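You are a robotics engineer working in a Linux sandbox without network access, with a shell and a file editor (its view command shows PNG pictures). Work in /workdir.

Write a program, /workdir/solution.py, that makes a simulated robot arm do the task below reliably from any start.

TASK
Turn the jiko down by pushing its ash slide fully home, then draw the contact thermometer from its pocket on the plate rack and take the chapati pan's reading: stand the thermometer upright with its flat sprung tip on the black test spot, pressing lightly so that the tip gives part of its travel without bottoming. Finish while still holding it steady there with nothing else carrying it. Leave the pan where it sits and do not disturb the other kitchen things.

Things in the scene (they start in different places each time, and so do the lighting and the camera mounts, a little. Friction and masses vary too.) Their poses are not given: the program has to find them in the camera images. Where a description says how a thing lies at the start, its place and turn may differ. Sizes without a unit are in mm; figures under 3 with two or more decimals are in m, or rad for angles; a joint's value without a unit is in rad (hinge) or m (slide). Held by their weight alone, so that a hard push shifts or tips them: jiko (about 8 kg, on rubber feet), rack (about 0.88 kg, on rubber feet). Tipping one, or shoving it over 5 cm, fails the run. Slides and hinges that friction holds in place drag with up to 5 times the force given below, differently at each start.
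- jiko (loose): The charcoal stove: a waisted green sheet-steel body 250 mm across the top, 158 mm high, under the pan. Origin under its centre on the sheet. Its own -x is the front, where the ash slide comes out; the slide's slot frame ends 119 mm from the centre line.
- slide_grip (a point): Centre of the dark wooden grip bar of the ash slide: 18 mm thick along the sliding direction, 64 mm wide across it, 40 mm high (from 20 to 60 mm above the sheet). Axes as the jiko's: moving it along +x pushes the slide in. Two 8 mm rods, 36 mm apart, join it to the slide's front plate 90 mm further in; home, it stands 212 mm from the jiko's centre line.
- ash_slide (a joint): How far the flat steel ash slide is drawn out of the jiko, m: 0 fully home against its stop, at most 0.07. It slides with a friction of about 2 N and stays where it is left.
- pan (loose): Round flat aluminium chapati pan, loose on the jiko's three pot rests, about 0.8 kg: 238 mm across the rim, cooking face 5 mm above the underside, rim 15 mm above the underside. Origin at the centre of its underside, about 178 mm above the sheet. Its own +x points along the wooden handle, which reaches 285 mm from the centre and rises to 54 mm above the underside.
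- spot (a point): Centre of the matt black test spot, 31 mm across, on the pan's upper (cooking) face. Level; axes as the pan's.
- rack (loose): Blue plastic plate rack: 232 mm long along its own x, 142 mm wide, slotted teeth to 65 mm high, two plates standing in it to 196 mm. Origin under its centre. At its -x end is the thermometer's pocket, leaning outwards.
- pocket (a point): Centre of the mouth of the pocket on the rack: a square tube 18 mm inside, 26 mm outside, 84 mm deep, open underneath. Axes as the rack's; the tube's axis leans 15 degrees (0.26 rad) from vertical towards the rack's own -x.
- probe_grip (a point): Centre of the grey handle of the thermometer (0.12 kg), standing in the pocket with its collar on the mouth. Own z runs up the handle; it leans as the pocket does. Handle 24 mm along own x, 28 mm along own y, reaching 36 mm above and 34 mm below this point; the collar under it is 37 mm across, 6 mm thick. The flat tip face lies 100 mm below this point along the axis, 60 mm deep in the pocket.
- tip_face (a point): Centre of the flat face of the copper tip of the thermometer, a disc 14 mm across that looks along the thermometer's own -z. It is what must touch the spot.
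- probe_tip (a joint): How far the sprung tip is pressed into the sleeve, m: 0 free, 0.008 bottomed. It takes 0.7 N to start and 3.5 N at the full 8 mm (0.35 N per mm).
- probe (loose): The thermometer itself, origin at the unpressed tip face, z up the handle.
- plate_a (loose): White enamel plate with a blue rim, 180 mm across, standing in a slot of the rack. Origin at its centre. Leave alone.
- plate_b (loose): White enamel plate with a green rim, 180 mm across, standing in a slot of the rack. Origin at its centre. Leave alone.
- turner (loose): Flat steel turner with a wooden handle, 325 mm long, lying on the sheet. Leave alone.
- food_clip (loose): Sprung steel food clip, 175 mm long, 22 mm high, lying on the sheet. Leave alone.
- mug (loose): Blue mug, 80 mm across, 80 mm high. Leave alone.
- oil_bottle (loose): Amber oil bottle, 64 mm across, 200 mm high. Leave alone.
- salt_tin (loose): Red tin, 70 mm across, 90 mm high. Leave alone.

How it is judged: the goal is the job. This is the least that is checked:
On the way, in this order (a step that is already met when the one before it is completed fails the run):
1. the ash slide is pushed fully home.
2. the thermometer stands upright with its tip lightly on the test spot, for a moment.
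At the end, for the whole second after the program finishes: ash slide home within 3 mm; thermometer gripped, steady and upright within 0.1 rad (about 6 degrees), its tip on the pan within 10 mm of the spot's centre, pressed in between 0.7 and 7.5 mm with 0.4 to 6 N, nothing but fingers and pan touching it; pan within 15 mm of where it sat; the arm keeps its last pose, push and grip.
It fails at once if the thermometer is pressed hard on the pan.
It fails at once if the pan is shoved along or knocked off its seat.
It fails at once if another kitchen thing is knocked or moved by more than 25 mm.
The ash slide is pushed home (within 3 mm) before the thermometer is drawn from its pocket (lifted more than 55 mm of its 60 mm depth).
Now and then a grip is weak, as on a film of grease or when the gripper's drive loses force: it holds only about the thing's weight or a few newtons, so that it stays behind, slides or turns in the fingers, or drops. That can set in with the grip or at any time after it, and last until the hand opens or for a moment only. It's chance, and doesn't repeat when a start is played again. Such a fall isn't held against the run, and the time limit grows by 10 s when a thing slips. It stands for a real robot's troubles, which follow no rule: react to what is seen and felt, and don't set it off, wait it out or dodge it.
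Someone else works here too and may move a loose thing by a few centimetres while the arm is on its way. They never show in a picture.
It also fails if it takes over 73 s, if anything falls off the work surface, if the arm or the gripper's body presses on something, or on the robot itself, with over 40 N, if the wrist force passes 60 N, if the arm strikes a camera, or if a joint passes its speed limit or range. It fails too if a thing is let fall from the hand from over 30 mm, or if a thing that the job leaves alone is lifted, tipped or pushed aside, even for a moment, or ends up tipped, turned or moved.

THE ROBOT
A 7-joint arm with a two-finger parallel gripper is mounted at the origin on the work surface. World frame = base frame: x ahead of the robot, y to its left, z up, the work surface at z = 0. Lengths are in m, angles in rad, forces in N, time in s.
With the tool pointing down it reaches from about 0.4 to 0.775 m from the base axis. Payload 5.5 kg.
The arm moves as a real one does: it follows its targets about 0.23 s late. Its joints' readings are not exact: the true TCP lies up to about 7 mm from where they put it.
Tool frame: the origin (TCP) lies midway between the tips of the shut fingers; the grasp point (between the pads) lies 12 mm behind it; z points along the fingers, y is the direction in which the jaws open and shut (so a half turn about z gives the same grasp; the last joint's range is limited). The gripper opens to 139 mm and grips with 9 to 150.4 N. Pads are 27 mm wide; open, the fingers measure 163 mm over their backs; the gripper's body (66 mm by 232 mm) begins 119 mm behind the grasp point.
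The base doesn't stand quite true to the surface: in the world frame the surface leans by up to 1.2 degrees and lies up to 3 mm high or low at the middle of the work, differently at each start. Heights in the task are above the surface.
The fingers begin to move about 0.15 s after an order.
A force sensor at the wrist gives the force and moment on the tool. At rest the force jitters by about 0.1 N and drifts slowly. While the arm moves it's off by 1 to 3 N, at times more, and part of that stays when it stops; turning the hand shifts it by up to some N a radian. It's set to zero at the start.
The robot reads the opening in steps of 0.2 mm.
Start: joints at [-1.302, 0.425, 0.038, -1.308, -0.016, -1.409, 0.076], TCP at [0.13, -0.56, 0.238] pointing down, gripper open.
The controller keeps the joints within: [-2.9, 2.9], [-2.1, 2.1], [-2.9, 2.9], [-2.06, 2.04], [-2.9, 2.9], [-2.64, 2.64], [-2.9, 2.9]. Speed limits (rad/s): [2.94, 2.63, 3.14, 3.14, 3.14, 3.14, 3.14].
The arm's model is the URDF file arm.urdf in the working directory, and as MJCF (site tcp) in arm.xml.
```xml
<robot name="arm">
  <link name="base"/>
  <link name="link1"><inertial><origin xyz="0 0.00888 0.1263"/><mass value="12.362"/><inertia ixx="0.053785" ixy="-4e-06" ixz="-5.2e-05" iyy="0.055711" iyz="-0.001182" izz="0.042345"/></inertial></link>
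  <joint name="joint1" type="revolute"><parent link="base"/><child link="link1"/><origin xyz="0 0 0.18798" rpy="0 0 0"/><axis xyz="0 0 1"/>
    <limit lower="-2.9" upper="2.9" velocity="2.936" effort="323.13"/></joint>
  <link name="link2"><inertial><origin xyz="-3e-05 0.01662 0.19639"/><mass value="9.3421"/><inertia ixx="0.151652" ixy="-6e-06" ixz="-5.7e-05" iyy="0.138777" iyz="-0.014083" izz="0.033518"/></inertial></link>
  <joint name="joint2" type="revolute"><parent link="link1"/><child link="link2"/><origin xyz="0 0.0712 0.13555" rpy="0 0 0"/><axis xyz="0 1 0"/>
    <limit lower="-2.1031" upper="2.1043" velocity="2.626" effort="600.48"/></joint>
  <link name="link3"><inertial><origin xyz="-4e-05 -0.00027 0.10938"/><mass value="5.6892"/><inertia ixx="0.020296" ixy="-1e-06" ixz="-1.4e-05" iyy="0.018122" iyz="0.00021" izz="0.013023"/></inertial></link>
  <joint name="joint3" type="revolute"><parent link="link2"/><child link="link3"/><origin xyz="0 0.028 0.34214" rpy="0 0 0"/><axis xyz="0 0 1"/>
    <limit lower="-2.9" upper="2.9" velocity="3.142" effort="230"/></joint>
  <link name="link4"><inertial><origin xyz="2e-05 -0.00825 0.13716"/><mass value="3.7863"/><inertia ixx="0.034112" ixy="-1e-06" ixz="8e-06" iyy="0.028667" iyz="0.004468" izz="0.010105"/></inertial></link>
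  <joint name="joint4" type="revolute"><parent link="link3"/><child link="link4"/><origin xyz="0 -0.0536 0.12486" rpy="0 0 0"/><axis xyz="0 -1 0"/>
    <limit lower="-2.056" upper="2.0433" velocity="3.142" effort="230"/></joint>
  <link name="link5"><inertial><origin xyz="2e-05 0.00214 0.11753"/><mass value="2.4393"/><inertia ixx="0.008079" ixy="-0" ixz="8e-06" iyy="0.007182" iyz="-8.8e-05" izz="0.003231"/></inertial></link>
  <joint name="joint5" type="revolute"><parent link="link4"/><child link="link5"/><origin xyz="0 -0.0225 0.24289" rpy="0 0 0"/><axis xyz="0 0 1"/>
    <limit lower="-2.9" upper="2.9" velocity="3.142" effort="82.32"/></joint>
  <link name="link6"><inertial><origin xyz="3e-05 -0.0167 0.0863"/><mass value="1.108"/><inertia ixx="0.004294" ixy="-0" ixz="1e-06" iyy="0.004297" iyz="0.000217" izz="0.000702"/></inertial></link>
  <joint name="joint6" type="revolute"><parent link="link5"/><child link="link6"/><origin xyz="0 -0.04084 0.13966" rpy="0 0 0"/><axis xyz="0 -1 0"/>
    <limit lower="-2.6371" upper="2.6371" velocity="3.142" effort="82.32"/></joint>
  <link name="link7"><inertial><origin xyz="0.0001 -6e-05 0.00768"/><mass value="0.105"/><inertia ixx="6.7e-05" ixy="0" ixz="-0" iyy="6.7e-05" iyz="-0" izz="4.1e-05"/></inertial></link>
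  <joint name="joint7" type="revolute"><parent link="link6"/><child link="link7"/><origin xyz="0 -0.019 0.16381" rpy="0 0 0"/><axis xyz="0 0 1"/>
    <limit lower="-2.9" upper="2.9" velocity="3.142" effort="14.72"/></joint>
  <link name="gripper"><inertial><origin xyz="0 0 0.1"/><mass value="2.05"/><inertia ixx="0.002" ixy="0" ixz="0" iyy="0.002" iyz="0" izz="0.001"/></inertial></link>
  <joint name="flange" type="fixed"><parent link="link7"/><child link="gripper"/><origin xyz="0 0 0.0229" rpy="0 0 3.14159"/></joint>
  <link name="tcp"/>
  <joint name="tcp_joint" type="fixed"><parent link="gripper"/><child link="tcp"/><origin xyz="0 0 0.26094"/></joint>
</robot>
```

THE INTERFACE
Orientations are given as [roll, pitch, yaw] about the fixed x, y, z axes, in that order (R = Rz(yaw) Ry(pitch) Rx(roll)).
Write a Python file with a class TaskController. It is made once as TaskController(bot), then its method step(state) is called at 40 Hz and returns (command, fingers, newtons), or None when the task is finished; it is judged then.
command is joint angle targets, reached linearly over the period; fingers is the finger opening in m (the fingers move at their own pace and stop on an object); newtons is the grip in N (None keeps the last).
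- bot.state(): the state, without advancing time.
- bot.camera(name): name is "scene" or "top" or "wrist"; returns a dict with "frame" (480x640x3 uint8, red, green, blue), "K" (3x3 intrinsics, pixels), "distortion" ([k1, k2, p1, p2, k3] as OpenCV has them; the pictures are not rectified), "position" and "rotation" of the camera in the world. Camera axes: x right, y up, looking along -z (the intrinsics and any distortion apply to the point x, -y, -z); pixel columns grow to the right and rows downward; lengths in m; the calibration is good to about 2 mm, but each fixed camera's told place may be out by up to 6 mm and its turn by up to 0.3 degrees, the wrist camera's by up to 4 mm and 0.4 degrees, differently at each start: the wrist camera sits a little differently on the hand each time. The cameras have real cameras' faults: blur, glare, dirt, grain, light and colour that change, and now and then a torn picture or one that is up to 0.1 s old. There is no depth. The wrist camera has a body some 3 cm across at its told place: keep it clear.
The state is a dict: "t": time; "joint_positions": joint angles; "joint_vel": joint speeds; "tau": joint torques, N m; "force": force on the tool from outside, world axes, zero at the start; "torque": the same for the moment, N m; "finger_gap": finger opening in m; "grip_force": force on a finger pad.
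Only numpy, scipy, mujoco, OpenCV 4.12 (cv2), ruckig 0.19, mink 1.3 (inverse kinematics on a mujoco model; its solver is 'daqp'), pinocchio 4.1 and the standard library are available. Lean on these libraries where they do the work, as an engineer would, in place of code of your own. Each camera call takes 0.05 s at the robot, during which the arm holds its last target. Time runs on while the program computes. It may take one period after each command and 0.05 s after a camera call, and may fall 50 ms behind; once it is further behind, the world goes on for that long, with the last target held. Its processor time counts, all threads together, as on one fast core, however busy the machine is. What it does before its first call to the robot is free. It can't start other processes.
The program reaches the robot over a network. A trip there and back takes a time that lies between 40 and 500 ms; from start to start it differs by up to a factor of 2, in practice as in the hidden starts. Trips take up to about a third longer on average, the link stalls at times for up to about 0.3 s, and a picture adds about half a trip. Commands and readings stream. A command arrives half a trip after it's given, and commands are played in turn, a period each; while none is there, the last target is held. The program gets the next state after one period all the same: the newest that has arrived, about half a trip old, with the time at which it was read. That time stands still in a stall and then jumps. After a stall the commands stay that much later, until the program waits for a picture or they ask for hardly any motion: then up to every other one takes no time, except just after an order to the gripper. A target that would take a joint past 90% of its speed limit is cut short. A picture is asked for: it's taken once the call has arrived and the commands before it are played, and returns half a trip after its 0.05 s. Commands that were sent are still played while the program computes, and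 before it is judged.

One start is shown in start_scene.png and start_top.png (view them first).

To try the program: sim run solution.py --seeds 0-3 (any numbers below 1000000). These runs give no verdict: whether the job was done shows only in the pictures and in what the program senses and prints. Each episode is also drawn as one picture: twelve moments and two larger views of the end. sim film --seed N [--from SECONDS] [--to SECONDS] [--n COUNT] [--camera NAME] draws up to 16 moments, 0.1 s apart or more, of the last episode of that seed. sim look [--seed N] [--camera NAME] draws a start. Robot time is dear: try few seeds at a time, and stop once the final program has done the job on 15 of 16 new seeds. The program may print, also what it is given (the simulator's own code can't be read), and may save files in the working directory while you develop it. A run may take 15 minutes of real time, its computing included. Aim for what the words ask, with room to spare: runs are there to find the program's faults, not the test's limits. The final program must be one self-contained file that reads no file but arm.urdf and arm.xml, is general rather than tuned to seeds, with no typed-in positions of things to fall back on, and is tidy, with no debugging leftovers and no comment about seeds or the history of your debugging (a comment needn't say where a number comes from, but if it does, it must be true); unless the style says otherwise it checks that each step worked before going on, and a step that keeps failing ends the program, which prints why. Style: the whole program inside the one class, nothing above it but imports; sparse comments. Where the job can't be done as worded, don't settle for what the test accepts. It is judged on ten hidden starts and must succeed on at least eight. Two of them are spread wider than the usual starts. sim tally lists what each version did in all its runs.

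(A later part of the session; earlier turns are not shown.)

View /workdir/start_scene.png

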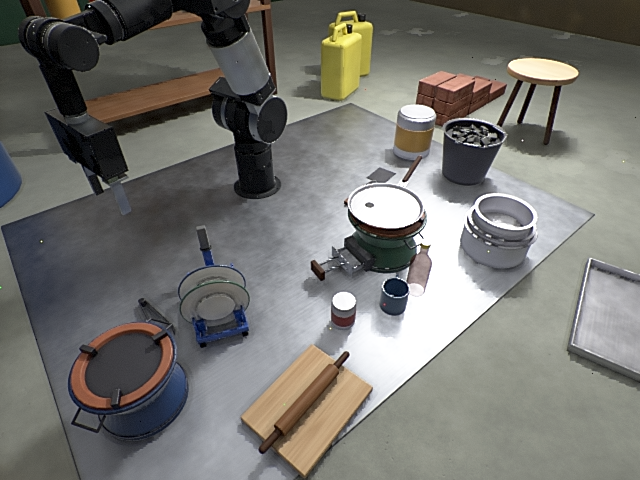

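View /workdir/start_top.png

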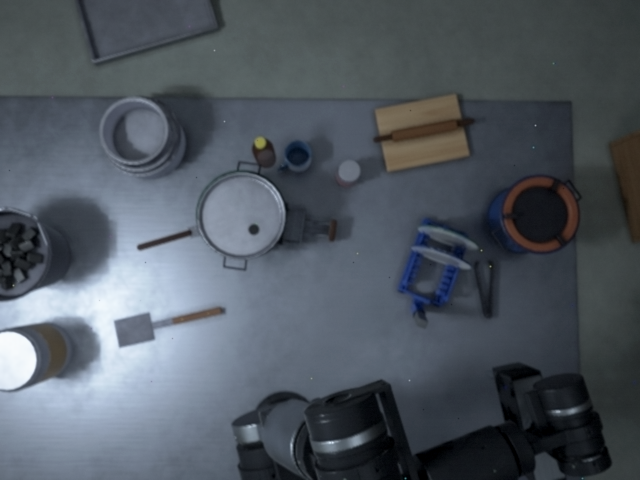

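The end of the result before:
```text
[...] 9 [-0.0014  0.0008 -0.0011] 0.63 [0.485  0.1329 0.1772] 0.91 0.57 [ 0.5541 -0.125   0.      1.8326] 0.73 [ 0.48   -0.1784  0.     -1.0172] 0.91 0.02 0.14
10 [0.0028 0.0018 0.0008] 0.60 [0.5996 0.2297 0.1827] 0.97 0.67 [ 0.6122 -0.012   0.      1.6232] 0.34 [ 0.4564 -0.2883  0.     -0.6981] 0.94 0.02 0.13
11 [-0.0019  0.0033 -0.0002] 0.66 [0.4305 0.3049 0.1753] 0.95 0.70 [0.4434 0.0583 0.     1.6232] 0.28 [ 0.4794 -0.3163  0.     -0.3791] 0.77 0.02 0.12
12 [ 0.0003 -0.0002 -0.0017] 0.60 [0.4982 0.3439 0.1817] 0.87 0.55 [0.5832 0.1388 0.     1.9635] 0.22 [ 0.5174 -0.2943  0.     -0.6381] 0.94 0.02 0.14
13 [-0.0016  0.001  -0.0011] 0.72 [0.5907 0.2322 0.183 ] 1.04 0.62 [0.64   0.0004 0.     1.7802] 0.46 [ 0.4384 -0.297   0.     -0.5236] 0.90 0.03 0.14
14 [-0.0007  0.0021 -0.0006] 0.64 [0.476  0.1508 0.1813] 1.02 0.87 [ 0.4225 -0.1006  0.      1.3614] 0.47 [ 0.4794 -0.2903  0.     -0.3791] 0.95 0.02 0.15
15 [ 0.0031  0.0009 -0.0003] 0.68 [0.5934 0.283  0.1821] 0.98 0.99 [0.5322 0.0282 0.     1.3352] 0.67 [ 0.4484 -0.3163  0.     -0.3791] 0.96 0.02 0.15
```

View /workdir/m.png

View /workdir/z.png

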